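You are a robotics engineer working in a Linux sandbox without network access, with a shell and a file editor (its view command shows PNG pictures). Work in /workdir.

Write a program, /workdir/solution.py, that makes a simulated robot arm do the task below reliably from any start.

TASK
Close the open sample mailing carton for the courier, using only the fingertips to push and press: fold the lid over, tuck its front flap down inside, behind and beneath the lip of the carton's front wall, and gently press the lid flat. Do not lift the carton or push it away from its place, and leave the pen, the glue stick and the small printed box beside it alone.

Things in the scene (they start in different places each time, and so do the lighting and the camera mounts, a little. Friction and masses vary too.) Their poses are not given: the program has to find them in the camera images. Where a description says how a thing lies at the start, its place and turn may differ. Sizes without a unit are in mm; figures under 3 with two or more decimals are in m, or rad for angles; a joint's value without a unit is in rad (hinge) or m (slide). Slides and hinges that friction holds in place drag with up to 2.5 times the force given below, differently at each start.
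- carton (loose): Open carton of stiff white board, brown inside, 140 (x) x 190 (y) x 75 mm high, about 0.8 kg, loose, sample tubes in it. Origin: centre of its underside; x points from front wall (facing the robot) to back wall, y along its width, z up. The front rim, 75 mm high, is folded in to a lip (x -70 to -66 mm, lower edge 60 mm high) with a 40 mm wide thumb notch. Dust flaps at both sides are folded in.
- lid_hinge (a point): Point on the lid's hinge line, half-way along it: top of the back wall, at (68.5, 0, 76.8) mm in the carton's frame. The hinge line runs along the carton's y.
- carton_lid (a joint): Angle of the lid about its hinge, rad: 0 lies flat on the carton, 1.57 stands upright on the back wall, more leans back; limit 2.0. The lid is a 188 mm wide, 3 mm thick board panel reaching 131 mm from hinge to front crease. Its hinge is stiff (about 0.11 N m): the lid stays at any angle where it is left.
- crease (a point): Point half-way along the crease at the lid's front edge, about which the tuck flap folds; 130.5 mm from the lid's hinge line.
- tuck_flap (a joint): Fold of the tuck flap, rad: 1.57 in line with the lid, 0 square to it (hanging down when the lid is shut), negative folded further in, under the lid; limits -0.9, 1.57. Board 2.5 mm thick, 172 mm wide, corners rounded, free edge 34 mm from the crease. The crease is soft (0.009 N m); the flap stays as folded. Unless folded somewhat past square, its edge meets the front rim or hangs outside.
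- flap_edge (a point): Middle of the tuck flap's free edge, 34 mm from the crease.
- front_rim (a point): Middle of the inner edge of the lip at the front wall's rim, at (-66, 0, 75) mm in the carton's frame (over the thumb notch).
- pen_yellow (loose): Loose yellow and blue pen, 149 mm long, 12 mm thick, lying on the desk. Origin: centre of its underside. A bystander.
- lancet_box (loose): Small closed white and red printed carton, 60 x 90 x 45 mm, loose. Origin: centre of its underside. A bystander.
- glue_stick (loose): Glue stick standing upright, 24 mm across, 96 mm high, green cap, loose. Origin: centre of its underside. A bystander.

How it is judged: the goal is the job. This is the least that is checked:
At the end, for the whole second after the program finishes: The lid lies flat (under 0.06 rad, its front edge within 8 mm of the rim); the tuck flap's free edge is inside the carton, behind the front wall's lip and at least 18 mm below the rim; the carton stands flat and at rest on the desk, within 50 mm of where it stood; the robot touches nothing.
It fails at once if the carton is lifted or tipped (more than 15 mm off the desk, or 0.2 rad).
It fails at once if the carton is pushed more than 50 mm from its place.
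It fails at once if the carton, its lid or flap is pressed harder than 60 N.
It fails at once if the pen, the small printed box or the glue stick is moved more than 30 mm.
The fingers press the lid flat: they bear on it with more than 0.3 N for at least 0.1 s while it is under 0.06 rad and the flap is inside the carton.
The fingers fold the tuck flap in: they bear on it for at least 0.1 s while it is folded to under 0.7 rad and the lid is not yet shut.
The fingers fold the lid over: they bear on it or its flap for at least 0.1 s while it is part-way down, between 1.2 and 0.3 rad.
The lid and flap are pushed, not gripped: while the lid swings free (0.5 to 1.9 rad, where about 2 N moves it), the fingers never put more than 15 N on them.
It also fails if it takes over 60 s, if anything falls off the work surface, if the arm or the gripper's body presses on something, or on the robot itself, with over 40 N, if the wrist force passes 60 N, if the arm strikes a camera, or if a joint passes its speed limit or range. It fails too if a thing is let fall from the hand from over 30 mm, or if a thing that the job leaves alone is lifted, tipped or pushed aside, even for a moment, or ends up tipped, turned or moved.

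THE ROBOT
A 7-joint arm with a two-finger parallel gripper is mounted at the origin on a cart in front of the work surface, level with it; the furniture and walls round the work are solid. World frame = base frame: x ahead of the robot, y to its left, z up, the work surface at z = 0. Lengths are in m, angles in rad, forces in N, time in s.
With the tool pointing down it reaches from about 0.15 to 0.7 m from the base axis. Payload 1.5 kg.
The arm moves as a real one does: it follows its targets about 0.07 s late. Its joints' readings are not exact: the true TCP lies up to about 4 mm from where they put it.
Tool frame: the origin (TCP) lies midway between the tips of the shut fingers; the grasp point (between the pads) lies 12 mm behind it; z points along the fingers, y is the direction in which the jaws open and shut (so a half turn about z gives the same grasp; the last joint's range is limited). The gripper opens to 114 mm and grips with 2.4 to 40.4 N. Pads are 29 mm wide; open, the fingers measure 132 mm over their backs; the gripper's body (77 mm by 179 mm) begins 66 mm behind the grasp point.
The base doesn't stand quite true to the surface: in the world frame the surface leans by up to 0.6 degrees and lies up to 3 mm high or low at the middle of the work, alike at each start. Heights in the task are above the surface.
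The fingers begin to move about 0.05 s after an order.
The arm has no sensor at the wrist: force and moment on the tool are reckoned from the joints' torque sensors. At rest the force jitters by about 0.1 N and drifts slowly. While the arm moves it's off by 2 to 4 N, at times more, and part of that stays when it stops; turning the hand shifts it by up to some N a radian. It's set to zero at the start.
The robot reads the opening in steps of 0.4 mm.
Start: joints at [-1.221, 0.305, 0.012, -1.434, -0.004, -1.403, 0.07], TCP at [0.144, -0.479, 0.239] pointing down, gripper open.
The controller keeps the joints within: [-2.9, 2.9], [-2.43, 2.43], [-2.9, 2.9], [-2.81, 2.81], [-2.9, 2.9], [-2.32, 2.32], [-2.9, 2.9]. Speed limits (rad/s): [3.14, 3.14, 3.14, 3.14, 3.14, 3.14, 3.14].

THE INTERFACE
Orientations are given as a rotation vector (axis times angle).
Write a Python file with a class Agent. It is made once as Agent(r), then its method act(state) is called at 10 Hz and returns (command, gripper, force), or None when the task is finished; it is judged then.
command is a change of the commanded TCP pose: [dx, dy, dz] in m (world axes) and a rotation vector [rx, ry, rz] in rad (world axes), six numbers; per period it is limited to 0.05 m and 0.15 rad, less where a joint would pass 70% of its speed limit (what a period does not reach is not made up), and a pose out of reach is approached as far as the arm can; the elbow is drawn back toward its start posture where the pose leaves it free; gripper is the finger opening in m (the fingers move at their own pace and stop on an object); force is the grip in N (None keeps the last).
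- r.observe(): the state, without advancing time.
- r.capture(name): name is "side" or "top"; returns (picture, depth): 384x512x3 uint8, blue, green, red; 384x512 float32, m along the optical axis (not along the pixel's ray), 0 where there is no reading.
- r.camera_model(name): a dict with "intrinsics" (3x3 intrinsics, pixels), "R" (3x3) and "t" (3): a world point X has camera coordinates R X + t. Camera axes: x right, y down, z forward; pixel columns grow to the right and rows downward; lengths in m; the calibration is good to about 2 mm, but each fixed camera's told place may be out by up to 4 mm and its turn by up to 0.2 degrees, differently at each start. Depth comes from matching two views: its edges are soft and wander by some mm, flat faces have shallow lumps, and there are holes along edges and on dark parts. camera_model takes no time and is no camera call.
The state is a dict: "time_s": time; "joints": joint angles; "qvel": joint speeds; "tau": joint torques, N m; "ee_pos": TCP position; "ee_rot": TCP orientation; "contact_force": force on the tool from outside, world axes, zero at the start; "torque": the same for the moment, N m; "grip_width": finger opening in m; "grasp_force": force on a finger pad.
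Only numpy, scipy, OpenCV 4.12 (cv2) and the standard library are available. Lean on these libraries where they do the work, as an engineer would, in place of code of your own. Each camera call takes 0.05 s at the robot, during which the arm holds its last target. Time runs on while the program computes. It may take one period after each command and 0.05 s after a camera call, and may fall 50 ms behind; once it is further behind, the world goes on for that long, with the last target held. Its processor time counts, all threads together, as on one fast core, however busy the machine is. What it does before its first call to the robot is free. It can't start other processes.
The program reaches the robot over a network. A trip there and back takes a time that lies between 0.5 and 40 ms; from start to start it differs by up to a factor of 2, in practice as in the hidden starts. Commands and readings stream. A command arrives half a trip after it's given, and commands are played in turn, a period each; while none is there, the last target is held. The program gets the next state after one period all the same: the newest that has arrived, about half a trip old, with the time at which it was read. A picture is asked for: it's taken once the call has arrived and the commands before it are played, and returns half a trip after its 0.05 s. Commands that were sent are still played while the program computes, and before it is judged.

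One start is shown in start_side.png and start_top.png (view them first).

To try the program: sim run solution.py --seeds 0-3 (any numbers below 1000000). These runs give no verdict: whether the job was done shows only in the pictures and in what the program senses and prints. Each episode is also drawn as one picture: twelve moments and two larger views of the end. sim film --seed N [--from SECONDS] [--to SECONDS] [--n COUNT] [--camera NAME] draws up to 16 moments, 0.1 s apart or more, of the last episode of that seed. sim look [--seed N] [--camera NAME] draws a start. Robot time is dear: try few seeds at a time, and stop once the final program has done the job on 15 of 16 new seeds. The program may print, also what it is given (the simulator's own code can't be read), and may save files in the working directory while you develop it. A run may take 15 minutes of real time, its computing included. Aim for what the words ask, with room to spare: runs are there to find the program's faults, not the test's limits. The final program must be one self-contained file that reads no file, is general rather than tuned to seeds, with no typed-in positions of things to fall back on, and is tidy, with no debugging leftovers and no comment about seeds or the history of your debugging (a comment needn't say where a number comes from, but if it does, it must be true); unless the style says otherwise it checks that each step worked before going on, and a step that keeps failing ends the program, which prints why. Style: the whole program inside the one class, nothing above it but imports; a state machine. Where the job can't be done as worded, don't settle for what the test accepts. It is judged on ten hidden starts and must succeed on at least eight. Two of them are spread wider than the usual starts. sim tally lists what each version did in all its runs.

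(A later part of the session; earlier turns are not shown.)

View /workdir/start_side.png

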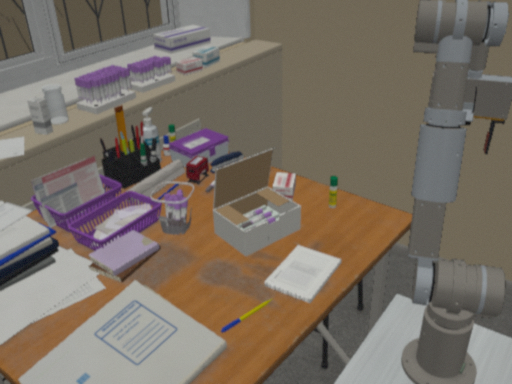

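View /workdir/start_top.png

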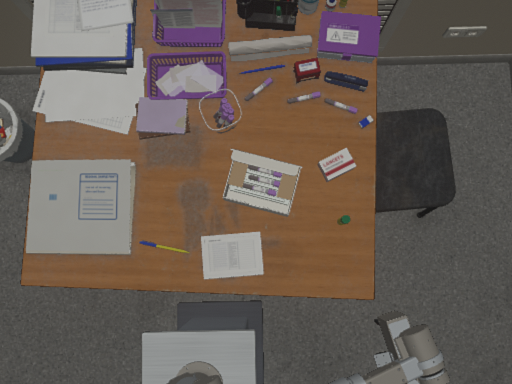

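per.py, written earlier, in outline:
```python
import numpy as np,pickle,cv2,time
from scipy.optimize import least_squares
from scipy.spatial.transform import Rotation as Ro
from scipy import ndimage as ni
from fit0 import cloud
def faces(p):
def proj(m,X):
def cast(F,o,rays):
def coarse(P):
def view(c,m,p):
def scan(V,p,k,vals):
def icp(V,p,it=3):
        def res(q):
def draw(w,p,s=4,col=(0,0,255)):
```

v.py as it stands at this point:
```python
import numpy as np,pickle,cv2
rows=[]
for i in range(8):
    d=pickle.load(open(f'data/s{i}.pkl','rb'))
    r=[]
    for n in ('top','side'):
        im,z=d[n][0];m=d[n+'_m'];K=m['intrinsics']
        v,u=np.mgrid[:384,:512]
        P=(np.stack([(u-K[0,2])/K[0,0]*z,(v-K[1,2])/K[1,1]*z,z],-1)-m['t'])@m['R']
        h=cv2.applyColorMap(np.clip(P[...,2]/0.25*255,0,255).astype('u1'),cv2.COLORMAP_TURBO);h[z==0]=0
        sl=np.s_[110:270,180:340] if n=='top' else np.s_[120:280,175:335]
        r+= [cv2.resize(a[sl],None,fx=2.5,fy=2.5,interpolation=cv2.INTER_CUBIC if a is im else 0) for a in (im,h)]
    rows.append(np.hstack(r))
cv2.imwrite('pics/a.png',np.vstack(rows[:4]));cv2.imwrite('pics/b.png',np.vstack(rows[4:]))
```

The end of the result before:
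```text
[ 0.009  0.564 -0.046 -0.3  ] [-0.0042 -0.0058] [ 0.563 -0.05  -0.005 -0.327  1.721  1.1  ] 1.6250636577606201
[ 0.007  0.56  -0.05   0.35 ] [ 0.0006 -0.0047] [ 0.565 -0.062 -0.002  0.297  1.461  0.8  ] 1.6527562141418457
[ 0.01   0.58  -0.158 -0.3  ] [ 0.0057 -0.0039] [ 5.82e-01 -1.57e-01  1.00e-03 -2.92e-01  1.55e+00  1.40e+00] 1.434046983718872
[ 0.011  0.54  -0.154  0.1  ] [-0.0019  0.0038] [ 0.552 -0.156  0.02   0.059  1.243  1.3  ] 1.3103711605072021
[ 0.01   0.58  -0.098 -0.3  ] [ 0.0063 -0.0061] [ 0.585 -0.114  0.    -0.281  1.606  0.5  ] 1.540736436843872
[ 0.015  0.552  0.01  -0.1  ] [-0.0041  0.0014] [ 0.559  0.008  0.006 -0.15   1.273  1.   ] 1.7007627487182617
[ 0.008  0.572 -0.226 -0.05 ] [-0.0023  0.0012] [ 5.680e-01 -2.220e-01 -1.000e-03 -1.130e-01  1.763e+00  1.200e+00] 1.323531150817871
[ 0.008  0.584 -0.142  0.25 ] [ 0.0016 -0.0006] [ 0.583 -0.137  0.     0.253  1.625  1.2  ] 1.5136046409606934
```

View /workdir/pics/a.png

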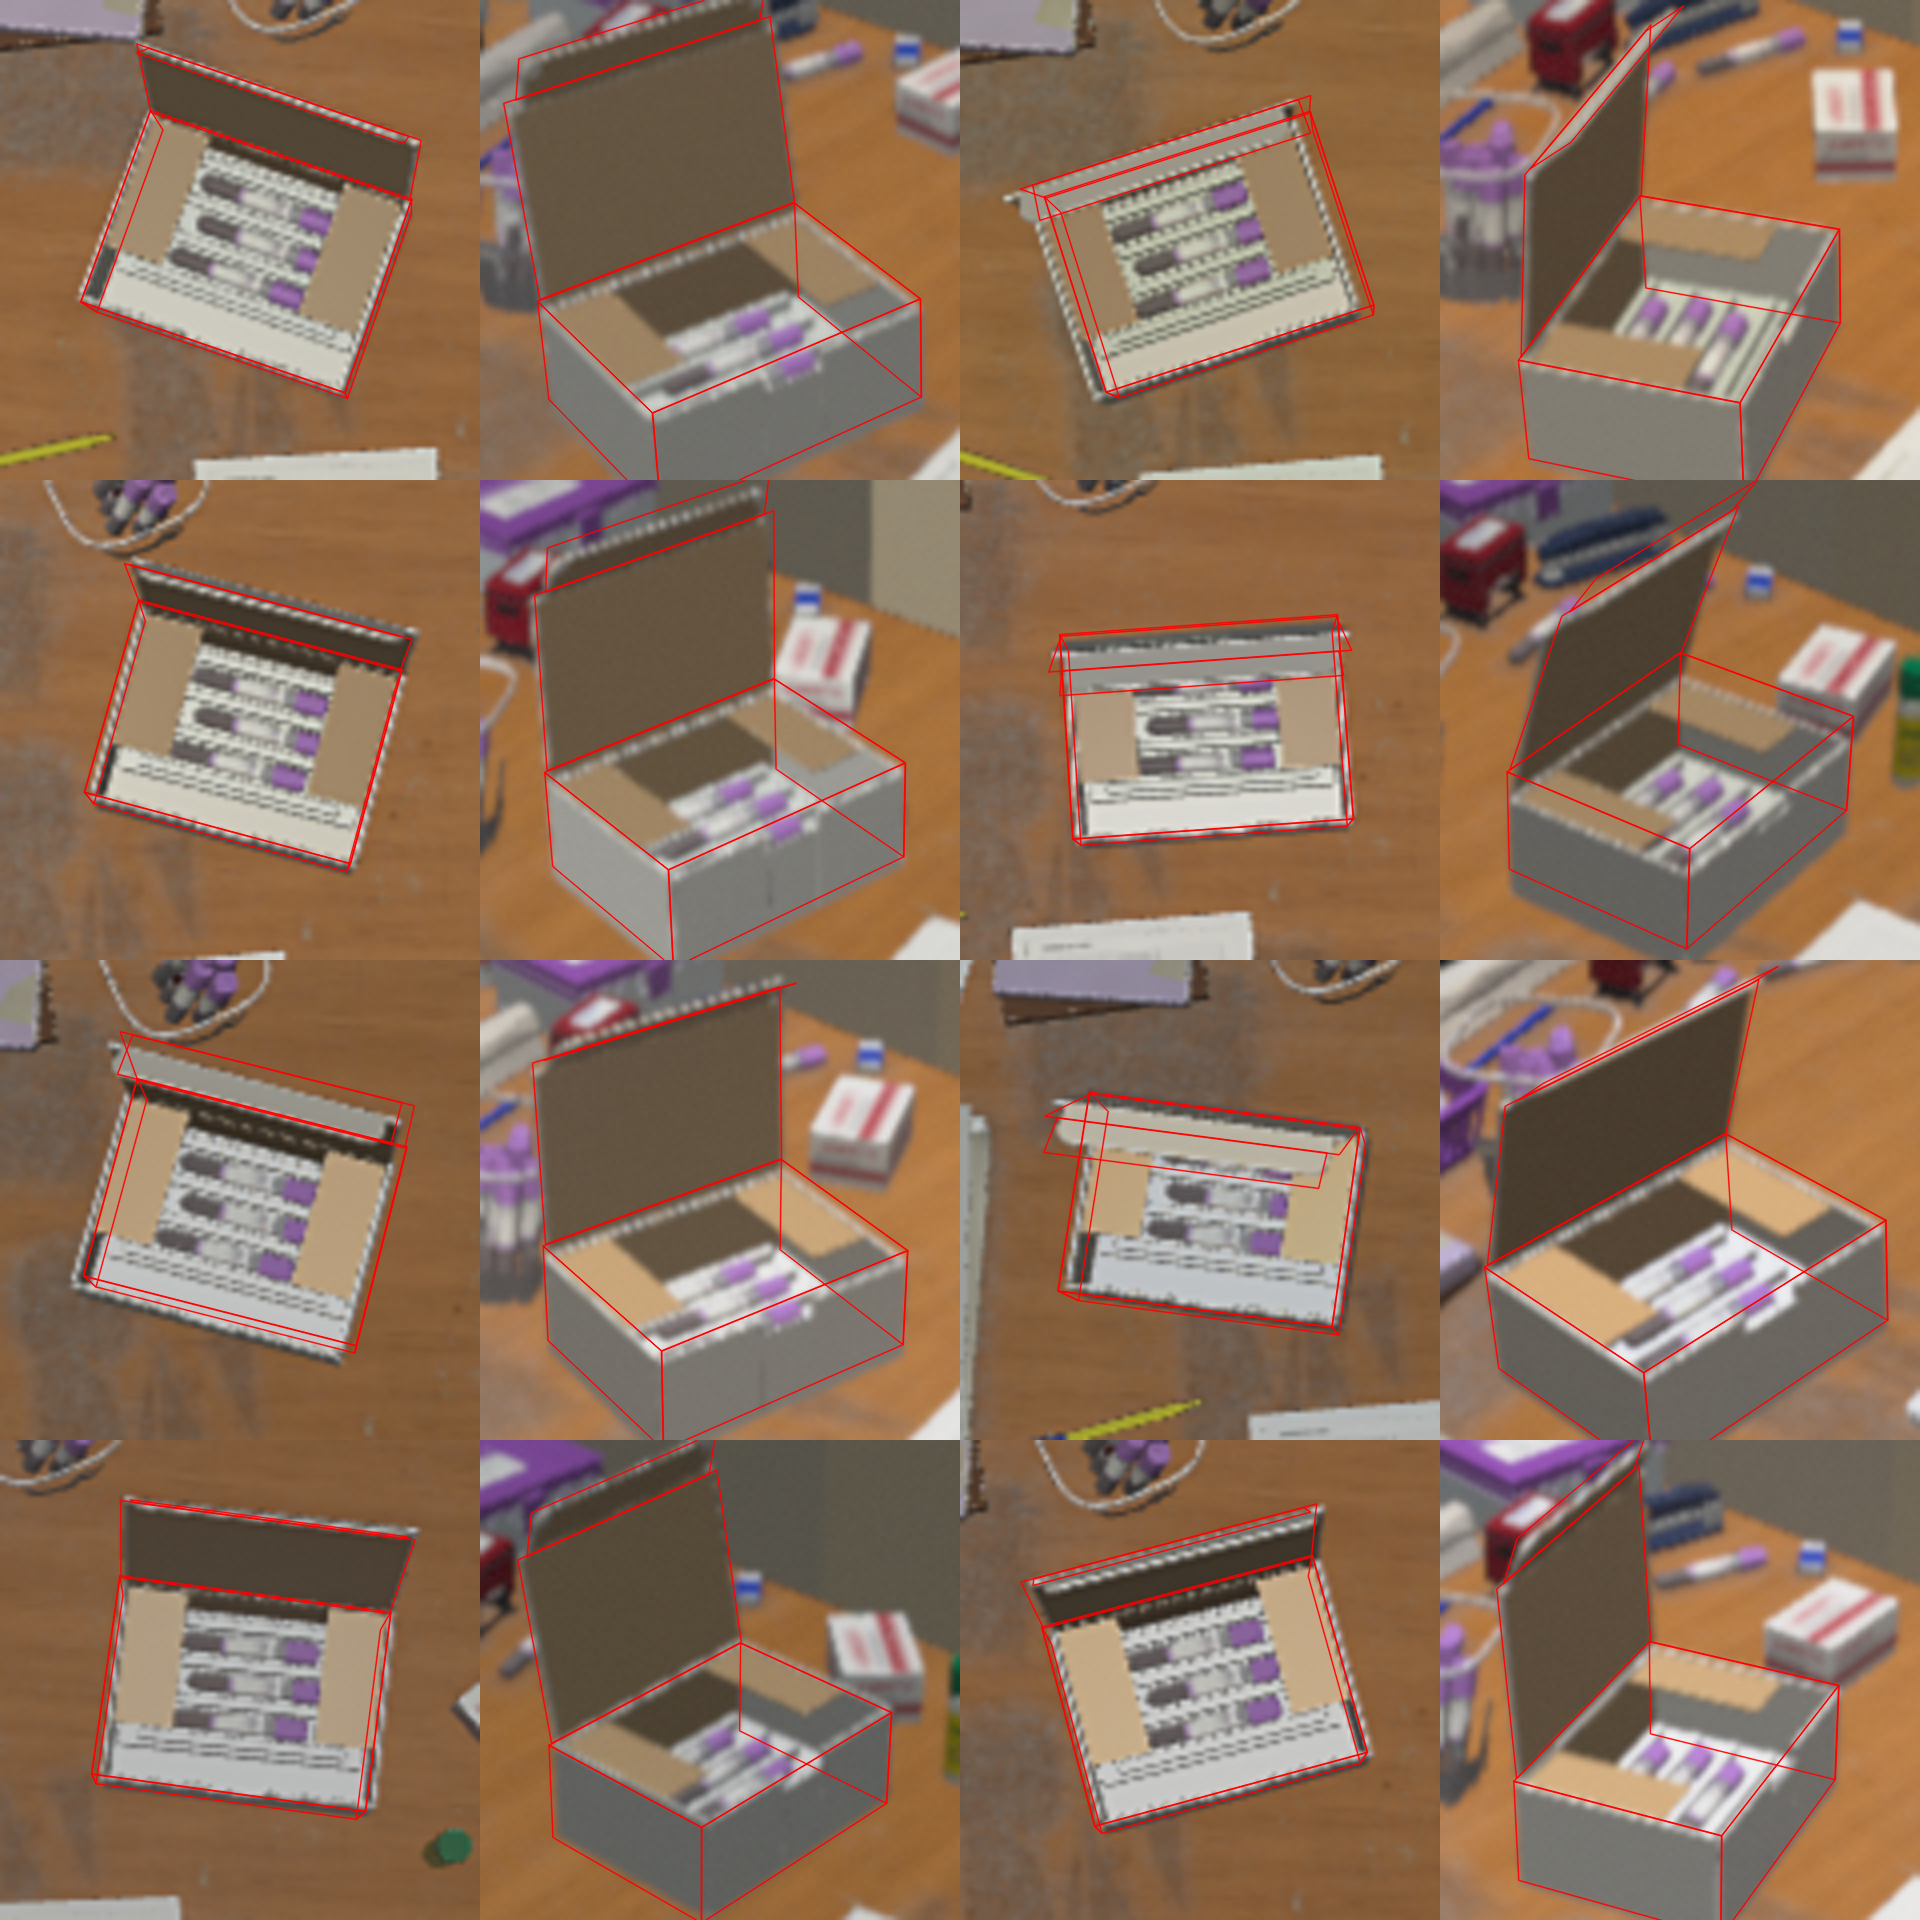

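```bash
cd /workdir; cat > per2.py <<'E'
from per import *
from scipy.optimize import minimize
def edges(p):
    x,y,z,yaw,th,ph=p
    C=H+.1305*np.array([-np.cos(th),0,np.sin(th)]);E=C+.034*np.array([-np.sin(th+ph),0,-np.cos(th+ph)])
    Y=np.array([0,1.,0]);L=[]
    for s in(-1,1):
        for h in(0,.075):
            L+=[([s*.07,-.095,h],[s*.07,.095,h]),([-.07,s*.095,h],[.07,s*.095,h])]
        L+=[([t*.07,s*.095,0],[t*.07,s*.095,.075]) for t in(-1,1)]
        L+=[(H+s*.094*Y,C+s*.094*Y),(C+s*.086*Y,.3*C+.7*E+s*.086*Y)]
    L+=[(C-.094*Y,C+.094*Y),(E-.075*Y,E+.075*Y)]
    c,s=np.cos(yaw),np.sin(yaw)
    return np.array(L)@np.array([[c,s,0],[-s,c,0],[0,0,1]])+[x,y,z]
def samples(p):
    L=edges(p);a=np.linspace(.04,.96,18)[None,:,None];return L[:,:1]*(1-a)+L[:,1:]*a
def feats(im,sig):
    im=im+8;f=np.dstack([np.log(im.mean(2))*.6,np.log(im[...,2]/im[...,0])])
    f=cv2.GaussianBlur(f,(0,0),sig)*sig
    return np.dstack([cv2.Sobel(f,-1,1,0,ksize=1),cv2.Sobel(f,-1,0,1,ksize=1)])
def vis(w,p,X):
    t,_=cast(faces(p),w['o'],X-w['o']);return t>.997
def escore(w,G,X,ok,sh):
    u=proj(w['m'],X)+sh;d=u[:,-1]-u[:,0];ln=np.linalg.norm(d,axis=1)+1e-9;d/=ln[:,None]
    g=np.stack([ni.map_coordinates(G[...,k],[u[...,1],u[...,0]],order=1) for k in range(4)],-1)
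    g=(g[...,:2]*d[:,1,None,None]-g[...,2:]*d[:,0,None,None])*ok[...,None]
    g=np.linalg.norm(g.reshape(len(X),3,-1,2).mean(2),axis=-1)
    return np.sqrt(g+.01).mean(1)-.1,ln
def refine(V,p,sh,free_ph=True):
    sc=np.array([.002,.002,.002,.02,.02,.07,1,1,1,1])
    for sig in(2,1):
        G=[feats(w['im'],sig) for w in V];ok=[vis(w,p,samples(p)) for w in V];x0=np.r_[p,sh.ravel()]
        def cost(d):
            x=x0+d*sc;X=samples(x[:6]);s=0
            for k,w in enumerate(V):
                e,ln=escore(w,G[k],X,ok[k],x[6+2*k:8+2*k]);s+=e@ln
            return -s+.3*(x[6:]**2).sum()+.3*(x[2]/.0015)**2
        r=minimize(cost,np.zeros(10),method='L-BFGS-B',options=dict(eps=.1,maxiter=25));x=x0+r.x*sc;p=x[:6];sh=x[6:].reshape(2,2)
    return p,sh,r.fun
def debias(d):
    for n in('top','side'):
        m=d[n+'_m'];z=d[n][0][1];P=cloud(z,m)[z>0];o=-m['R'].T@m['t']
        P=P[(abs(P[:,0]-.52)<.2)&(abs(P[:,1]+.1)<.25)&(abs(P[:,2])<.015)];k=o[2]/(o[2]-np.median(P[:,2]))
        d[n]=[(a,b*k) for a,b in d[n]]
def draw2(w,p,sh,s=4):
    m=w['m'];u=proj(m,np.array([p[0],p[1],.1])).astype(int);x0,y0=u-60
    im=cv2.resize(w['im'][y0:y0+120,x0:x0+120].astype('u1'),None,fx=s,fy=s,interpolation=cv2.INTER_CUBIC)
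    X=samples(p)
    for q in (proj(m,X[vis(w,p,X)])+sh-[x0,y0]+.5)*s-.5: cv2.circle(im,tuple(np.int32(q*16)),16,(0,0,255),-1,cv2.LINE_AA,4)
    return im
if __name__=='__main__':
    np.set_printoptions(suppress=True,linewidth=200)
    ims=[]
    for i in range(8):
        d=pickle.load(open(f'data/s{i}.pkl','rb'));debias(d)
        z=d['top'][0][1];c=coarse(cloud(z,d['top_m'])[z>0]);p=np.array([c[1],c[2],0,c[3],1.6,1.])
        V=[view(d[n],d[n+'_m'],p) for n in('top','side')]
        p=scan(V,p,4,np.arange(1.1,2.05,.05));p=scan(V,p,5,np.arange(0,1.6,.1));t=time.time()
        q,sh,f=refine(V,p,np.zeros((2,2)))
        print(np.round(p,3),np.round(q,3),sh.ravel().round(1),round(f),time.time()-t)
        ims.append(np.hstack([draw2(w,q,s) for w,s in zip(V,sh)]))
    cv2.imwrite('pics/a.png',np.vstack([np.hstack(ims[i:i+2]) for i in range(0,8,2)]))
E
python3 per2.py
```

View /workdir/pics/a.png

```text
[ 0.564 -0.046  0.    -0.35   1.6    1.3  ] [ 0.556 -0.048 -0.002 -0.344  1.695  1.225] [ 0.1 -2.2 -0.8  1.9] -394 1.6084818840026855
[ 0.56 -0.05  0.    0.35  1.4   1.1 ] [ 0.556 -0.057  0.001  0.313  1.474  0.782] [-2.  -1.5 -1.  -0.6] -349 0.8769967555999756
[ 0.584 -0.158  0.    -0.3    1.5    1.4  ] [ 0.575 -0.157 -0.001 -0.288  1.548  1.374] [ 0.6 -0.5 -2.6  0.8] -359 1.4890758991241455
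[ 0.54  -0.154  0.     0.1    1.4    0.9  ] [ 0.543 -0.156  0.001  0.051  1.426  0.454] [ 0.5 -2.3 -2.  -1.6] -406 1.267707109451294
[ 0.58  -0.098  0.    -0.3    1.6    0.5  ] [ 0.575 -0.104  0.    -0.299  1.633  0.629] [ 0.5 -0.8 -0.6 -1.3] -417 1.7128634452819824
[ 0.548  0.01   0.    -0.05   1.45   0.6  ] [ 0.555  0.006 -0.002 -0.16   1.315  0.813] [ 0.1 -2.9 -2.1 -0.9] -426 1.3969943523406982
[ 0.572 -0.226  0.    -0.05   1.75   1.2  ] [ 0.563 -0.227  0.    -0.091  1.819  1.106] [-0.1 -1.1 -1.5 -0.6] -373 1.2221646308898926
[ 0.588 -0.138  0.     0.2    1.55   1.4  ] [ 0.581 -0.14  -0.     0.24   1.658  1.203] [ 0.7 -0.2 -1.2  0.3] -398 1.0815367698669434
```

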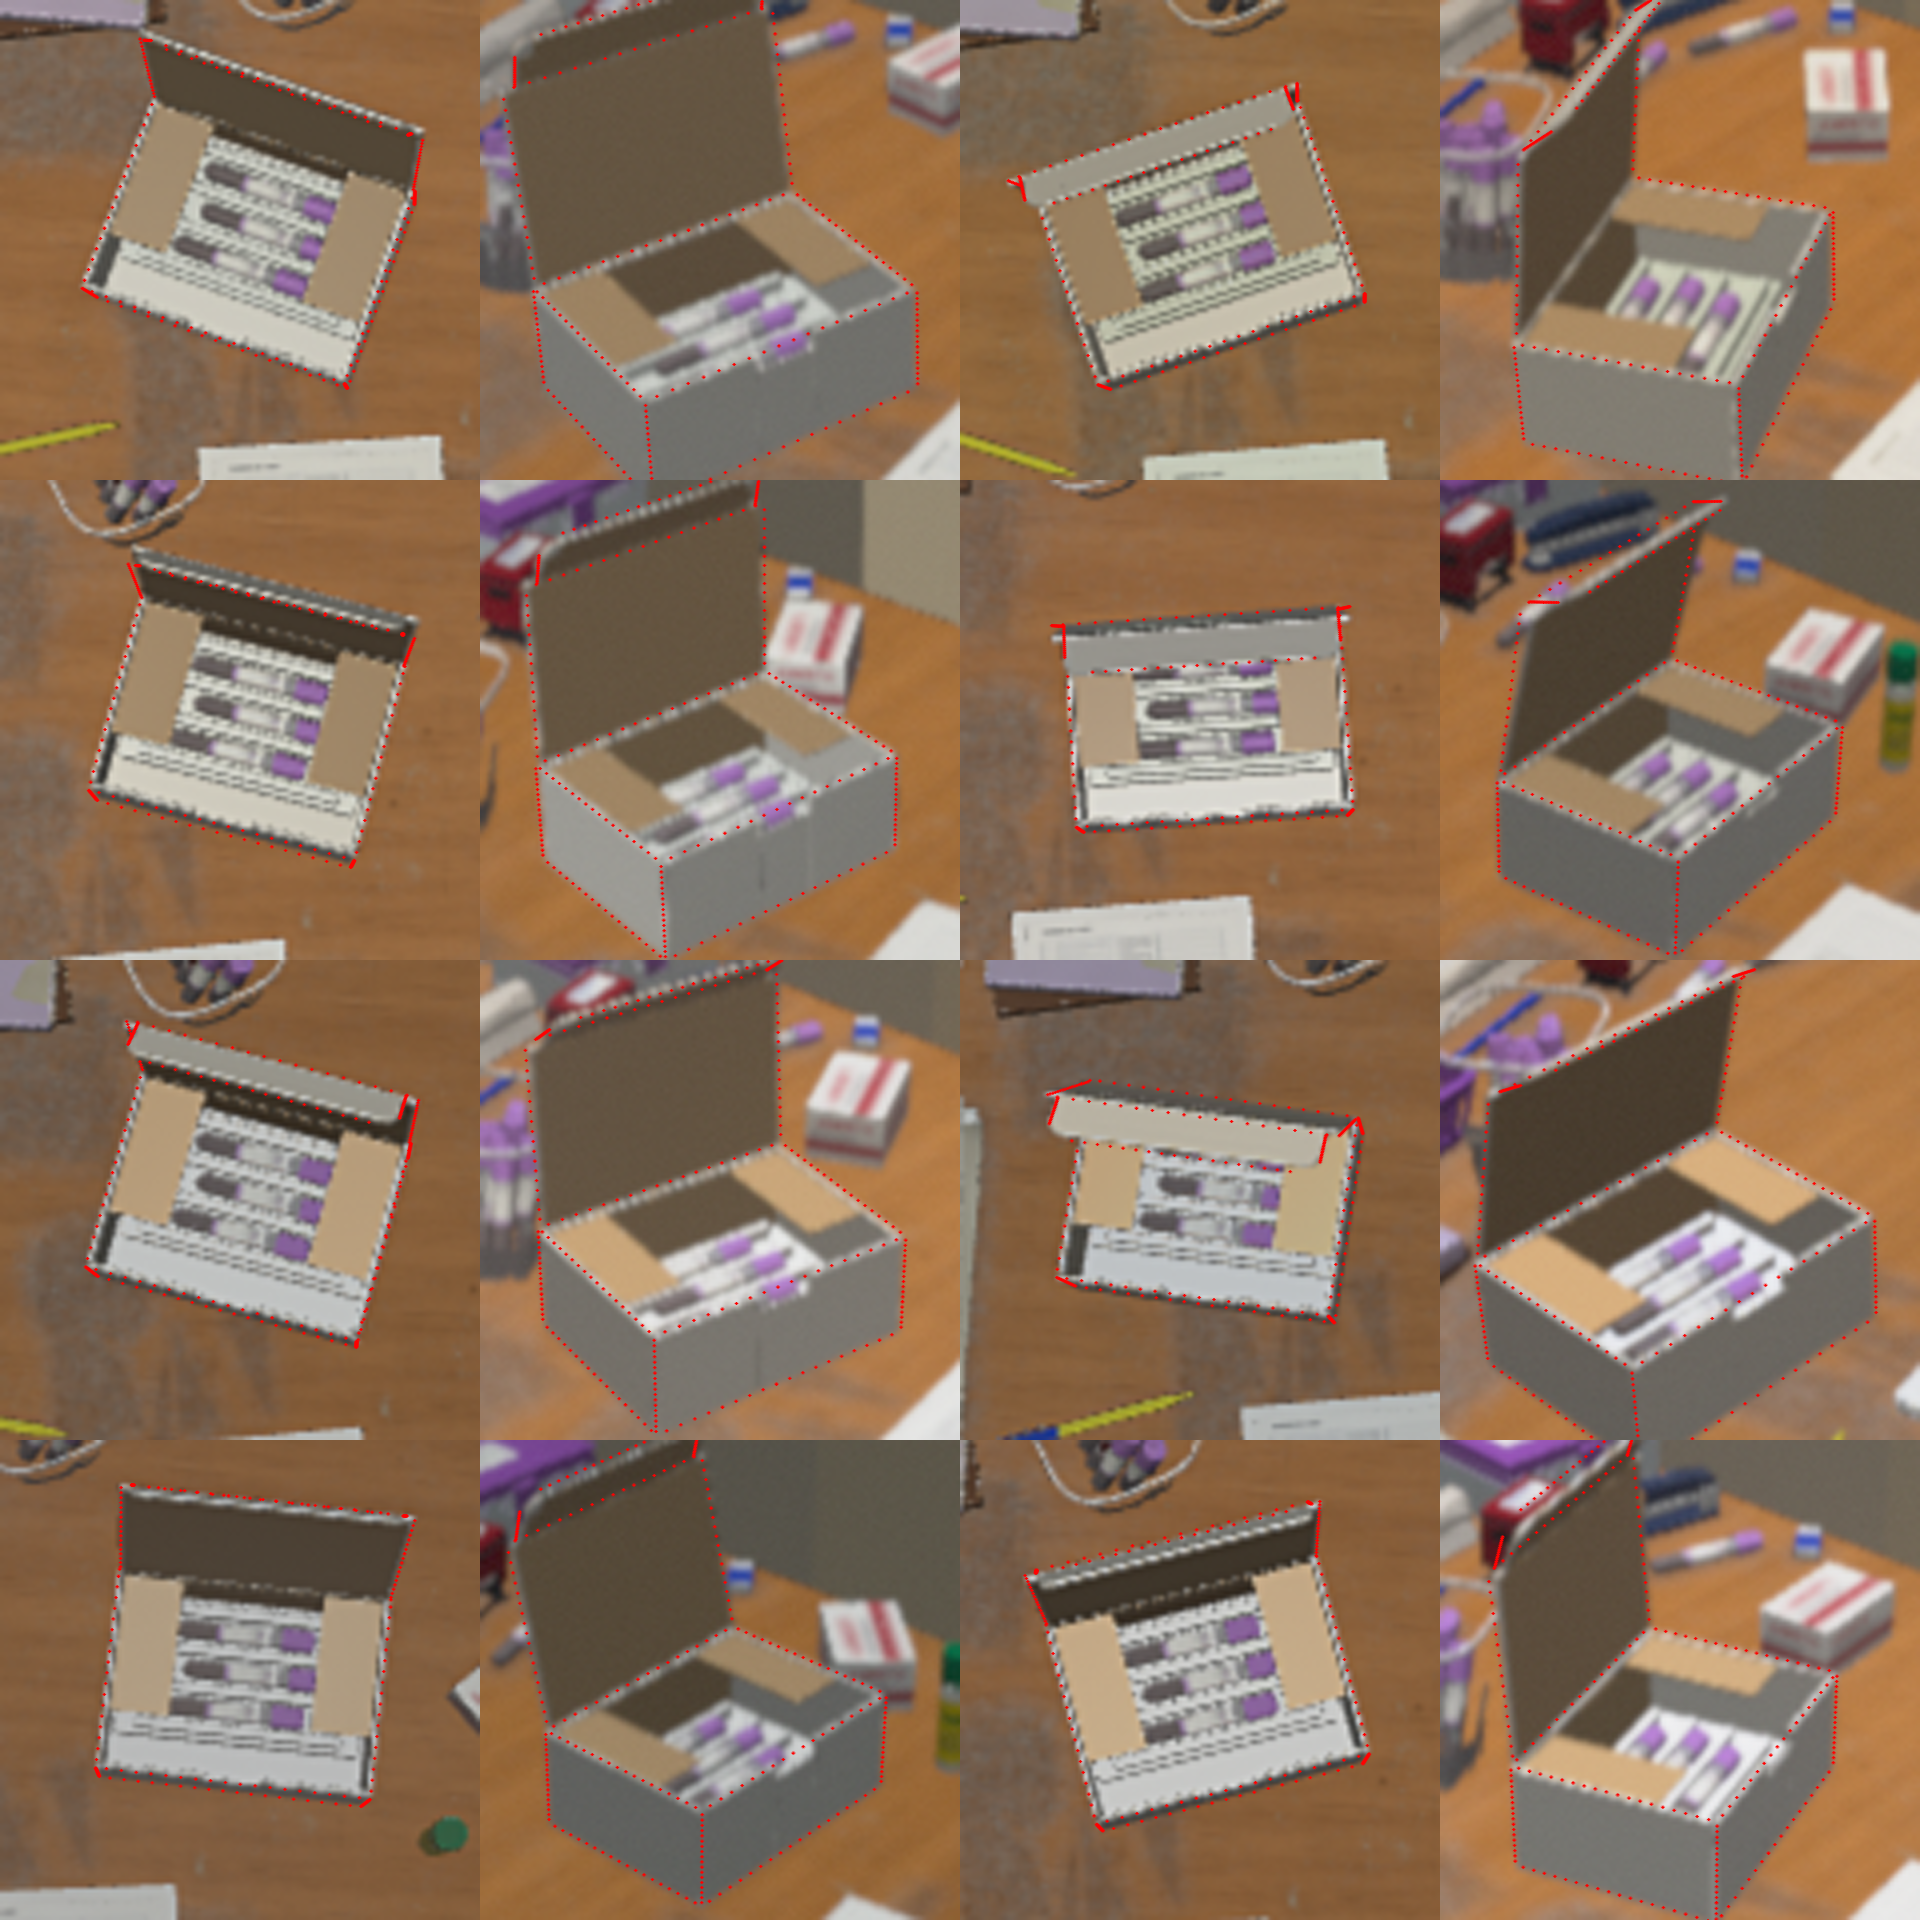

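```bash
cd /workdir; cat > solution.py <<'E'
import cv2
import numpy as np
from scipy import ndimage, optimize
from scipy.spatial.transform import Rotation


class Agent:
    """Closes the mailing carton: fold the lid over, fold the flap in, press the lid flat.

    A state machine. Each state is a generator that yields one command a period and returns
    the name of the next state. Every stroke is followed by a look with both cameras.

    The carton is described by a vector (x, y, z, yaw, lid angle, flap angle). Strokes are
    planned in its profile: (x, z) points in the carton's frame, half-way along its width.
    """

    # Carton, m.
    HALF_X, HALF_Y, HEIGHT = 0.070, 0.095, 0.075
    HINGE = np.array([0.0685, 0.0768])
    LID, LID_HALF_Y = 0.1305, 0.094
    FLAP, FLAP_HALF_Y = 0.034, 0.086
    HALF_BOARD = 0.0015
    FLAP_LIMITS = (-0.9, 1.57)
    X, Y, Z, YAW, LID_ANGLE, FLAP_ANGLE = range(6)

    # Hand.
    HALF_PAD = 0.0145
    OPENING = 0.05
    GRIP = 5.0
    TOOL_LENGTH = 0.30
    WRIST_REACH = 0.64
    NEAR, FAR = -1, 1

    # Job.
    LID_PART_WAY = 0.75
    FLAP_TUCKED = -0.42
    FLAP_CLEARS_LIP = -0.2
    LID_SHUT = 0.05
    PRESS_FORCE = 6.0
    JAM_FORCE = 11.0
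    MAX_TRIES = 3
    TIME_LIMIT = 57.0
    PERIOD = 0.1
    CAMERAS = ("top", "side")

    def __init__(self, r):
        self.robot = r
        self.states = {
            "find": self.find,
            "fold_lid": self.fold_lid,
            "fold_flap": self.fold_flap,
            "press_lid": self.press_lid,
        }
        self.tries = dict.fromkeys(self.states, 0)
        self.state = "find"
        self.running = None
        self.obs = None
        self.carton = None
        self.shifts = np.zeros((2, 2))
        self.flap_aim = self.FLAP_TUCKED
        self.trouble = ""
        self.target = self.last_target = None
        self.cameras = [self.camera(name) for name in self.CAMERAS]

    # ------------------------------------------------------------------ state machine

    def act(self, state):
        self.obs = state
        if self.target is None:
            self.target = self.last_target = (state["ee_pos"], Rotation.from_rotvec(state["ee_rot"]))
        while self.state in self.states:
            if state["time_s"] > self.TIME_LIMIT:
                print(f"Stopped: out of time in {self.state}. {self.trouble}")
                return None
            if self.running is None:
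                self.tries[self.state] += 1
                if self.tries[self.state] > self.MAX_TRIES:
                    print(f"Stopped: {self.state} keeps failing. {self.trouble}")
                    return None
                self.running = self.states[self.state]()
            try:
                return next(self.running), self.OPENING, self.GRIP
            except StopIteration as finished:
                self.state, self.running = finished.value, None
        print("The carton is closed." if self.state == "done" else f"Stopped. {self.trouble}")
        return None

    def fail(self, why, next_state):
        self.trouble = why
        print(f"{self.state}: {why}")
        return next_state

    def find(self):
        yield from self.hold(1)
        views = self.capture()
        self.carton = self.search_desk(views[0])
        if self.carton is None or not self.measure(views, np.arange(0.9, 2.01, 0.04)):
            return self.fail("No open carton is seen on the desk.", "find")
        position = self.target[0]
        yield from self.move([(np.r_[position[:2], 0.3], self.target[1]), self.clear_pose(0.3)], 0.35)
        return "fold_lid"

    def fold_lid(self):
        """Reach behind the lid and push it part-way down."""
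        start = self.carton[self.LID_ANGLE] + 0.16
        reach = np.linalg.norm(self.to_world(self.crease(start))[:2]) + self.HALF_PAD
        tilt = max(0.1, np.arcsin(np.clip((reach - self.WRIST_REACH) / self.TOOL_LENGTH, 0, 0.6)))
        angles = np.linspace(start, self.LID_PART_WAY, 20)
        insets = np.linspace(0.017, 0.024, len(angles))
        arc = [self.lid_contact(angle, inset, tilt) for angle, inset in zip(angles, insets)]
        above = np.array([arc[0][0], self.HINGE[1] + self.LID + self.FLAP + 0.025])
        before = np.array([-self.HALF_X, above[1]])
        yield from self.move(self.poses([before, above], self.NEAR, tilt), 0.25)
        free = yield from self.stroke(self.poses([arc[0]], self.NEAR, tilt), 0.1)
        if free:
            free = yield from self.stroke(self.poses(arc, self.NEAR, tilt), 0.07)
        if not (yield from self.withdraw_and_look(np.arange(0.3, 2.01, 0.04))):
            return self.fail("The carton is lost from view.", "stopped")
        lid = self.carton[self.LID_ANGLE]
        if lid > self.LID_PART_WAY + 0.25:
            why = "did not follow the fingers" if free else "jammed"
            return self.fail(f"The lid {why}: it stands at {lid:.2f} rad.", "fold_lid")
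        return "fold_flap"

    def fold_flap(self):
        """Sweep the fingertips round the crease until the flap is well past square."""
        lid = self.carton[self.LID_ANGLE]
        slopes = np.linspace(lid + self.FLAP_LIMITS[1], max(lid + self.flap_aim, 0.05), 20)
        arc = [self.flap_contact(lid, slope) for slope in slopes]
        above = arc[0] + [0, 0.02]
        yield from self.move(self.poses([above], self.FAR, 0), 0.2)
        yield from self.stroke(self.poses([above] + arc, self.FAR, 0), 0.04)
        yield from self.hold(3)
        yield from self.move([self.offset_pose(-0.03, 0)], 0.1)
        if not (yield from self.withdraw_and_look(lid + np.arange(-0.4, 0.31, 0.04))):
            return self.fail("The carton is lost from view.", "stopped")
        flap = self.carton[self.FLAP_ANGLE]
        if flap > self.FLAP_CLEARS_LIP:
            self.flap_aim -= min(flap - self.FLAP_TUCKED, 0.25)
            return self.fail(f"The flap, at {flap:.2f} rad, would not clear the lip.", "fold_flap")
        return "press_lid"

    def press_lid(self):
        """Push the lid down, so that the flap goes in behind the lip, and press it flat."""
        tilt, inset = 0.1, 0.022
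        angles = np.linspace(self.carton[self.LID_ANGLE] + 0.15, 0.11, 15)
        arc = [self.lid_contact(angle, inset, tilt) for angle in angles]
        above = arc[0] + [0, 0.03]
        yield from self.move(self.poses([above, arc[0]], self.NEAR, tilt), 0.2)
        pressed = yield from self.stroke(self.poses(arc, self.NEAR, tilt), 0.06)
        if pressed:
            pressed = yield from self.press_down(0.028)
        if not (yield from self.withdraw_and_look(np.arange(0, 0.81, 0.03))):
            return self.fail("The carton is lost from view.", "stopped")
        lid, flap = self.carton[[self.LID_ANGLE, self.FLAP_ANGLE]]
        if lid > self.LID_SHUT or not pressed:
            return self.fail(f"The lid is not pressed flat: it lies at {lid:.2f} rad.", "press_lid")
        return "done"

    def withdraw_and_look(self, lid_angles):
        lifted = self.offset_pose(0, 0.04)
        lid_top = self.crease(min(max(lid_angles), np.pi / 2))[1] + self.FLAP
        lifted[0][2] = max(lifted[0][2], lid_top + 0.015)
        yield from self.move([lifted, self.clear_pose(lifted[0][2])], 0.3)
        for _ in range(self.MAX_TRIES):
            if self.measure(self.capture(), lid_angles):
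                return True
            yield from self.hold(1)
        return False

    # ------------------------------------------------------------------ stroke geometry

    def crease(self, lid):
        return self.HINGE + self.LID * np.stack([-np.cos(lid), np.sin(lid)], -1)

    @staticmethod
    def flap_direction(slope):
        """The flap's slope is the sum of the lid and flap angles; at 0 it hangs straight down."""
        return np.stack([-np.sin(slope), -np.cos(slope)], -1)

    def lid_contact(self, lid, inset, tilt):
        """Where the fingertips' near edge is when they bear on the lid, inset from the crease."""
        along = min(lid, np.pi / 2 - tilt)
        outward = np.array([np.sin(lid), np.cos(lid)])
        return self.crease(lid) + self.HALF_BOARD * outward + inset * np.array([np.cos(along), -np.sin(along)])

    def flap_contact(self, lid, slope):
        """Where the fingertips' far edge is when they bear on the flap, near its free edge."""
        overlap = 0.010
        direction = self.flap_direction(slope)
        face = self.crease(lid) + self.HALF_BOARD * np.array([-np.cos(slope), np.sin(slope)])
        if slope > np.pi / 2:
            return face + self.FLAP * direction + [overlap, 0]
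        return face + (self.FLAP - np.interp(slope, [0.4, 1.1], [0.002, overlap])) * direction

    def to_world(self, point):
        yaw = self.carton[self.YAW]
        return self.carton[:3] + [point[0] * np.cos(yaw), point[0] * np.sin(yaw), point[1]]

    def hand_rotation(self, tilt):
        """Fingers side by side along the carton's width, pointing down and forward by tilt."""
        return Rotation.from_euler("ZYX", [self.carton[self.YAW], -tilt, np.pi])

    def poses(self, points, edge, tilt):
        """TCP poses that put the NEAR or FAR edge of the fingertips at these profile points."""
        to_edge = edge * self.HALF_PAD * np.array([np.cos(tilt), np.sin(tilt)])
        return [(self.to_world(point - to_edge), self.hand_rotation(tilt)) for point in points]

    def offset_pose(self, forward, up):
        position, rotation = self.target
        return position + self.to_world([forward, up]) - self.carton[:3], rotation

    def clear_pose(self, height):
        """Between the base and the carton, where the arm hides it from neither camera."""
        centre = self.carton[:2]
        return np.r_[centre * (1 - 0.2 / np.linalg.norm(centre)), height], self.hand_rotation(0)

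    # ------------------------------------------------------------------ motion

    def command(self, position, rotation, gain=0.3):
        """Step to the next target, and take out part of the arm's error behind its lagged target."""
        (now_p, now_r), (last_p, last_r) = self.target, self.last_target
        error_p = 0.25 * now_p + 0.75 * last_p - self.obs["ee_pos"]
        error_r = (last_r * Rotation.from_rotvec(self.obs["ee_rot"]).inv()).as_rotvec()
        error_r += 0.25 * (now_r * last_r.inv()).as_rotvec()
        self.last_target, self.target = self.target, (position, rotation)
        return np.r_[position - now_p + np.clip(gain * error_p, -0.002, 0.002),
                     (rotation * now_r.inv()).as_rotvec() + np.clip(gain * error_r, -0.01, 0.01)]

    def hold(self, periods, gain=0.3):
        for _ in range(periods):
            yield self.command(*self.target, gain)

    def trajectory(self, poses, speed):
        """Poses, one a period, through the waypoints, with corners rounded and ends eased."""
        poses = [self.target] + poses
        origin = poses[0][1]
        knots = np.array([np.r_[p, (r * origin.inv()).as_rotvec()] for p, r in poses])
        legs = np.diff(knots, axis=0)
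        seconds = np.maximum(np.linalg.norm(legs[:, :3], axis=1) / speed, np.linalg.norm(legs[:, 3:], axis=1) / 0.8)
        times = np.r_[0, np.cumsum(seconds + 1e-6)]
        ticks = np.arange(0, times[-1] + 2 * self.PERIOD, self.PERIOD)
        path = np.column_stack([np.interp(ticks, times, column) for column in knots.T])
        path = ndimage.uniform_filter1d(path, 3, axis=0, mode="nearest")
        return [(row[:3], Rotation.from_rotvec(row[3:]) * origin) for row in path]

    def move(self, poses, speed):
        for pose in self.trajectory(poses, speed):
            yield self.command(*pose)
        yield from self.hold(2)

    def stroke(self, poses, speed):
        """A move that may touch the carton. Stops and returns False if it meets hard resistance."""
        rest = self.obs["contact_force"]
        for pose in self.trajectory(poses, speed):
            if np.linalg.norm(self.obs["contact_force"] - rest) > self.JAM_FORCE:
                return False
            yield self.command(*pose)
        return True

    def press_down(self, travel):
        """Creep down until the lid pushes back, and dwell. Returns whether it did."""
        step = 0.001
        forces = []
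        for _ in range(int(travel / step)):
            forces.append(self.obs["contact_force"][2])
            if forces[-1] - np.median(forces) > self.PRESS_FORCE:
                yield from self.hold(4, gain=0)
                return True
            yield self.command(*self.offset_pose(0, -step), gain=0)
        return False

    # ------------------------------------------------------------------ perception

    def camera(self, name):
        model = self.robot.camera_model(name)
        intrinsics, rotation, translation = model["intrinsics"], model["R"], model["t"]
        rows, columns = np.mgrid[:384, :512]
        pixels = np.dstack([columns, rows, np.ones_like(rows)])
        return {"name": name, "origin": -rotation.T @ translation, "matrix": intrinsics @ rotation,
                "rays": pixels @ np.linalg.inv(intrinsics).T @ rotation}

    @staticmethod
    def project(view, points):
        pixels = (points - view["origin"]) @ view["matrix"].T
        return pixels[..., :2] / pixels[..., 2:]

    def capture(self):
        """Both views, with the depth scaled so that the desk lies at z = 0."""
        views = []
        for camera in self.cameras:
            shots = [self.robot.capture(camera["name"]) for _ in range(2)]
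            picture = np.mean([shot[0] for shot in shots], axis=0, dtype=np.float32) + 8
            depth = np.where(shots[0][1] > 0, shots[0][1], shots[1][1])
            points = (camera["origin"] + camera["rays"] * depth[..., None])[depth > 0]
            desk = (np.abs(points[:, 2]) < 0.015) & (np.linalg.norm(points[:, :2], axis=1) < 0.75) & (points[:, 0] > 0.3)
            height = camera["origin"][2]
            depth = depth * height / (height - np.median(points[desk, 2]))
            tones = np.dstack([0.6 * np.log(picture.mean(axis=2)), np.log(picture[..., 2] / picture[..., 0])])
            views.append(dict(camera, depth=depth, tones=tones))
        return views

    def search_desk(self, view):
        """Match the relief of the carton's base against a height map of the desk."""
        cell, corner, size, half = 0.004, np.array([0.2, -0.55]), (175, 275), 35
        points = (view["origin"] + view["rays"] * view["depth"][..., None])[view["depth"] > 0]
        cells = np.round((points[:, :2] - corner) / cell).astype(int)
        inside = np.all((cells >= 0) & (cells < size), axis=1) & (points[:, 2] > -0.03)
        heights = np.full(size, -1, np.float32)
        np.maximum.at(heights, tuple(cells[inside].T), points[inside, 2].astype(np.float32))
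        nearest = ndimage.distance_transform_edt(heights == -1, return_distances=False, return_indices=True)
        heights = heights[tuple(nearest)].clip(0, 0.1)
        grid_x, grid_y = np.mgrid[-half:half + 1, -half:half + 1] * cell
        matches = []
        for yaw in np.arange(-0.9, 0.91, 0.05):
            x = grid_x * np.cos(yaw) + grid_y * np.sin(yaw)
            y = np.abs(grid_y * np.cos(yaw) - grid_x * np.sin(yaw))
            middle = (x > -0.025) & (x < 0.03)
            dust_flaps, tubes = middle & (y > 0.055) & (y < 0.09), middle & (y < 0.04)
            floor = (x > -0.062) & (x < -0.04) & (y < 0.08)
            desk = (x > -0.095) & (x < 0.06) & (y < 0.115) & ((x < -0.078) | (y > 0.102))
            relief = np.float32(self.HEIGHT * dust_flaps + 0.03 * tubes + 0.01 * floor)
            mask = np.float32(dust_flaps | tubes | floor | desk)
            misfit, _, (column, row), _ = cv2.minMaxLoc(cv2.matchTemplate(heights, relief, cv2.TM_SQDIFF, mask=mask))
            matches.append((misfit / mask.sum(), *(corner + cell * np.array([row + half, column + half])), yaw))
        misfit, x, y, yaw = min(matches)
        return np.array([x, y, 0, yaw, np.pi / 2, 1.0]) if misfit < 0.022 ** 2 else None

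    def outline(self, cartons):
        """World corners of five lines across the carton's width, and of the lid and flap.

        Returns [carton, line, left or right end, xyz]. The lines are the front and back of the
        underside, the front and back of the rim, the hinge, the lid's front edge, and the
        flap's root and free edge.
        """
        lid, flap = cartons[:, self.LID_ANGLE], cartons[:, self.FLAP_ANGLE]
        profile = np.empty((len(cartons), 8, 2))
        profile[:, :4] = [[x, z] for z in (0, self.HEIGHT) for x in (-self.HALF_X, self.HALF_X)]
        profile[:, 4] = self.HINGE
        profile[:, 5] = profile[:, 6] = self.crease(lid)
        profile[:, 7] = profile[:, 6] + self.FLAP * self.flap_direction(lid + flap)
        y = np.outer([self.HALF_Y] * 4 + [self.LID_HALF_Y] * 2 + [self.FLAP_HALF_Y] * 2, [1, -1])
        x, z = profile[..., :1], profile[..., 1:]
        cos, sin = (f(cartons[:, self.YAW, None, None]) for f in (np.cos, np.sin))
        corners = np.stack(np.broadcast_arrays(x * cos - y * sin, x * sin + y * cos, z), -1)
        return corners + cartons[:, None, None, :3]

    def cast(self, carton, origin, rays):
        """How far along each ray each face is met: front, left, right, top, lid, flap."""
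        c = self.outline(carton[None])[0]
        faces = np.array([(c[0, 0], c[0, 1], c[2, 0]), (c[0, 0], c[1, 0], c[2, 0]), (c[0, 1], c[1, 1], c[2, 1]),
                          (c[2, 0], c[2, 1], c[3, 0]), (c[4, 0], c[4, 1], c[5, 0]), (c[6, 0], c[6, 1], c[7, 0])])
        offset, sides = origin - faces[:, 0], (faces[:, 1] - faces[:, 0], faces[:, 2] - faces[:, 0])
        normal = np.cross(*sides)
        reach = -np.sum(offset * normal, axis=1) / (rays @ normal.T)
        hit = np.ones(reach.shape, bool)
        for side in sides:
            share = (reach * (rays @ side.T) + np.sum(offset * side, axis=1)) / np.sum(side ** 2, axis=1)
            hit &= (share >= 0) & (share <= 1)
        return np.where(hit, reach, np.inf)

    def edge_points(self, cartons):
        """Points along the carton's edges: [carton, edge, point, xyz]."""
        corners = self.outline(cartons)
        ends = [corners[:, line] for line in (0, 1, 2, 3, 5, 7)]
        ends += [corners[:, pair, side] for side in (0, 1) for pair in ([0, 1], [2, 3], [0, 2], [1, 3], [4, 5], [6, 7])]
        ends = np.stack(ends, axis=1)
        share = np.linspace(0.07, 0.93, 18)[:, None]
        return ends[:, :, :1] * (1 - share) + ends[:, :, 1:] * share

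    def visible(self, view, carton):
        rays = self.edge_points(carton[None])[0] - view["origin"]
        return self.cast(carton, view["origin"], rays).min(axis=-1) > 0.997

    @staticmethod
    def gradients(view, blur):
        tones = cv2.GaussianBlur(view["tones"], (0, 0), blur) * blur
        return np.dstack([cv2.Sobel(tones, -1, 1, 0, ksize=1), cv2.Sobel(tones, -1, 0, 1, ksize=1)])

    def edge_contrast(self, view, gradients, cartons, shifts, visible):
        """Contrast across each visible edge, summed along its length: [carton, edge]."""
        pixels = self.project(view, self.edge_points(cartons)) + np.reshape(shifts, (-1, 1, 1, 2))
        along = pixels[:, :, -1:] - pixels[:, :, :1]
        length = np.linalg.norm(along, axis=-1, keepdims=True) + 1e-9
        slopes = cv2.remap(gradients, np.float32(pixels).reshape(len(cartons), -1, 2), None, cv2.INTER_LINEAR)
        slopes = slopes.reshape(*pixels.shape[:3], 4)
        across = (slopes[..., :2] * along[..., 1:] - slopes[..., 2:] * along[..., :1]) / length * visible[..., None]
        thirds = np.linalg.norm(across.reshape(*pixels.shape[:2], 3, -1, 2).mean(axis=3), axis=-1)
        return (np.sqrt(thirds + 0.01) - 0.1).mean(axis=2) * length[..., 0, 0]

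    def depth_agreement(self, view, carton):
        """Votes of the pixels that the lid and flap would cover, for or against that pose."""
        pixels = self.project(view, self.outline(carton[None])[0, 4:]).reshape(-1, 2).astype(int)
        (left, top), (right, bottom) = pixels.min(axis=0).clip(0), pixels.max(axis=0)
        window = np.s_[top:bottom + 1:2, left:right + 1:2]
        depth = view["depth"][window]
        reach = self.cast(carton, view["origin"], view["rays"][window])
        covered = (reach.argmin(axis=-1) >= 4) & (depth > 0)
        return np.sum(1 - np.minimum(np.abs(reach.min(axis=-1) - depth)[covered] / 0.012, 2))

    def varied(self, index, values):
        cartons = np.tile(self.carton, (len(values), 1))
        cartons[:, index] = values
        return cartons

    def scan_depth(self, views, index, values):
        cartons = self.varied(index, values)
        self.carton = max(cartons, key=lambda carton: sum(self.depth_agreement(view, carton) for view in views))

    def scan_edges(self, views, index, values):
        cartons = self.varied(index, values)
        score = 0
        for view, shift in zip(views, self.shifts):
            visible = np.array([self.visible(view, carton) for carton in cartons])
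            score += self.edge_contrast(view, self.gradients(view, 1), cartons, shift, visible).sum(axis=1)
            score += 0.1 * np.array([self.depth_agreement(view, carton) for carton in cartons])
        self.carton = cartons[np.argmax(score)]

    def fit_edges(self, views, blur):
        """Refine the carton on the pictures, each free to shift a little. Returns the contrast."""
        gradients = [self.gradients(view, blur) for view in views]
        visible = [self.visible(view, self.carton) for view in views]
        start = np.r_[self.carton, self.shifts.ravel()]
        unit = np.array([0.002, 0.002, 0.002, 0.02, 0.02, 0.07, 1, 1, 1, 1])
        probes = 0.2 * np.vstack([np.zeros(10), np.eye(10), -np.eye(10)])

        def cost(step):
            trial = start + (step + probes) * unit
            value = 0.3 * np.sum(trial[:, 6:] ** 2, axis=1) + (trial[:, self.Z] / 0.0015) ** 2
            for i, view in enumerate(views):
                shifts = trial[:, 6 + 2 * i:8 + 2 * i]
                value -= self.edge_contrast(view, gradients[i], trial[:, :6], shifts, visible[i]).sum(axis=1)
            return value[0], (value[1:11] - value[11:]) / 0.4

        fit = optimize.minimize(cost, np.zeros(10), jac=True, method="L-BFGS-B", options={"maxfun": 30})
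        best = start + fit.x * unit
        self.carton, self.shifts = best[:6], best[6:].reshape(2, 2)
        return -fit.fun

    def balance_cameras(self, views):
        """Place the carton where the two cameras' shifts are least."""
        centre = self.carton[:3] + [0, 0, self.HEIGHT]

        def shifts(slide):
            return np.ravel([shift + self.project(view, centre) - self.project(view, centre + np.r_[slide, 0])
                             for view, shift in zip(views, self.shifts)])

        fit = optimize.least_squares(shifts, np.zeros(2))
        self.carton[:2] += fit.x
        self.shifts = fit.fun.reshape(2, 2)

    def measure(self, views, lid_angles):
        """Update the carton from the views. Returns whether the model fits them."""
        flap_angles = np.arange(*self.FLAP_LIMITS, 0.06)
        self.scan_depth(views, self.LID_ANGLE, lid_angles)
        self.scan_depth(views, self.FLAP_ANGLE, flap_angles[::3])
        self.fit_edges(views, 2)
        self.scan_edges(views, self.LID_ANGLE, self.carton[self.LID_ANGLE] + np.arange(-0.16, 0.17, 0.02))
        self.scan_edges(views, self.FLAP_ANGLE, flap_angles)
        contrast = self.fit_edges(views, 1)
        self.balance_cameras(views)
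        self.contrast = contrast
        return contrast > 200
E
cat > devtail.py <<'E'

import pickle as _pk, time as _t
_Base=Agent
class _Rec:
    def __init__(s,r): s.r=r; s.shots=[]
    def capture(s,n):
        c=s.r.capture(n); s.shots.append((n,c)); return c
    def camera_model(s,n): return s.r.camera_model(n)
class Agent(_Base):
    def __init__(s,r):
        super().__init__(_Rec(r)); s.log=[]; s.looks=[]
    def measure(s,views,la,*a):
        pre=(s.carton.copy(),s.shifts.copy()); t=_t.process_time()
        ok=super().measure(views,la,*a)
        s.looks.append(dict(state=s.state,pre=pre,la=la,post=(s.carton.copy(),s.shifts.copy()),shots=s.robot.shots[-4:]))
        print('%5.1f %-9s'%(s.obs['time_s'],s.state),' '.join('%.4f'%v for v in s.carton[:3]),' '.join('%.3f'%v for v in s.carton[3:]),s.shifts.ravel().round(1),ok,'c=%d cpu=%.2f'%(getattr(s,'contrast',0),_t.process_time()-t))
        return ok
    def act(s,st):
        c=super().act(st); s.log.append((st,s.state,s.target[0].copy()))
        if c is None:
            cm={n:s.robot.camera_model(n) for n in s.CAMERAS}
            _pk.dump((s.log,s.looks,cm),open('/workdir/data/r_%d.pkl'%int(abs(cm['top']['t'][0])*1e7),'wb'))
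            print('id',int(abs(cm['top']['t'][0])*1e7))
        return c
E
cat > off.py <<'E'
import numpy as np,pickle,cv2,time,sys
from solution import Agent
np.set_printoptions(suppress=True,linewidth=200,precision=3)
class R:
    def __init__(s,cm,shots): s.cm=cm; s.shots=shots; s.i=0
    def camera_model(s,n): return s.cm[n]
    def capture(s,n):
        l=[c for k,c in s.shots if k==n]; s.i+=1; return l[s.i%2]
def draw(a,shots,s=4,dots=True,half=60):
    out=[]
    for w,sh in zip(a.cameras,a.shifts):
        im=np.mean([c[0] for k,c in shots if k==w['name']],0).astype('u1')
        x0,y0=a.project(w,np.r_[a.carton[:2],.09]).astype(int)-half
        im=cv2.resize(im[y0:y0+2*half,x0:x0+2*half],None,fx=s,fy=s,interpolation=cv2.INTER_CUBIC)
        X=a.edge_points(a.carton[None])[0][:,::2][a.visible(w,a.carton)[:,::2]]
        if dots:
          for q in (a.project(w,X)+sh-[x0,y0]+.5)*s-.5: cv2.circle(im,tuple(np.int32(q*16)),14,(0,0,255),-1,cv2.LINE_AA,4)
        out.append(im)
    return np.hstack(out)
if __name__=='__main__':
    ims=[]
    for i in range(8):
        d=pickle.load(open(f'data/s{i}.pkl','rb'));shots=[(n,c) for n in('top','side') for c in d[n][:2]]
        a=Agent(R({n:d[n+'_m'] for n in('top','side')},shots));t=time.time()
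        v=a.capture();a.carton=a.search_desk(v[0]);t1=time.time();a.measure(v,np.arange(.9,2.01,.04))
        print(a.carton,a.shifts.ravel(),a.contrast,t1-t,time.time()-t1)
E
python3 off.py; cat solution.py devtail.py > dev.py
```

```text
[ 0.559 -0.046 -0.    -0.344  1.741  1.019] [ 0.808 -1.381  0.624  2.382] 388.30006665749295 0.9712448120117188 0.490267276763916
[ 0.559 -0.055  0.001  0.316  1.471  0.787] [-0.928 -0.334  0.73  -0.812] 337.70543191491004 0.9587759971618652 0.48195433616638184
[ 0.579 -0.156 -0.    -0.287  1.624  0.911] [ 1.123  0.056 -0.66   1.471] 372.4732724164095 1.0592496395111084 0.5083012580871582
[ 0.551 -0.157  0.001  0.052  1.419  0.496] [ 0.046  0.23  -0.192 -0.187] 391.65967695104246 0.9425883293151855 0.4502074718475342
[ 0.577 -0.105  0.001 -0.303  1.634  0.635] [-0.058  0.33  -0.2   -0.442] 400.12456730870025 1.3662867546081543 0.803903341293335
[ 0.562  0.006 -0.    -0.154  1.319  0.824] [ 0.258 -0.611  0.302  0.851] 414.96535490665894 0.9558436870574951 0.45229053497314453
[ 0.568 -0.226  0.001 -0.08   1.754  1.372] [ 0.078  0.444 -0.395 -0.349] 344.439094701213 0.959627628326416 0.4204285144805908
[ 0.582 -0.139  0.     0.241  1.656  0.886] [ 0.791  0.286 -0.685  0.747] 384.60728615910386 0.9569473266601562 0.5315160751342773
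```

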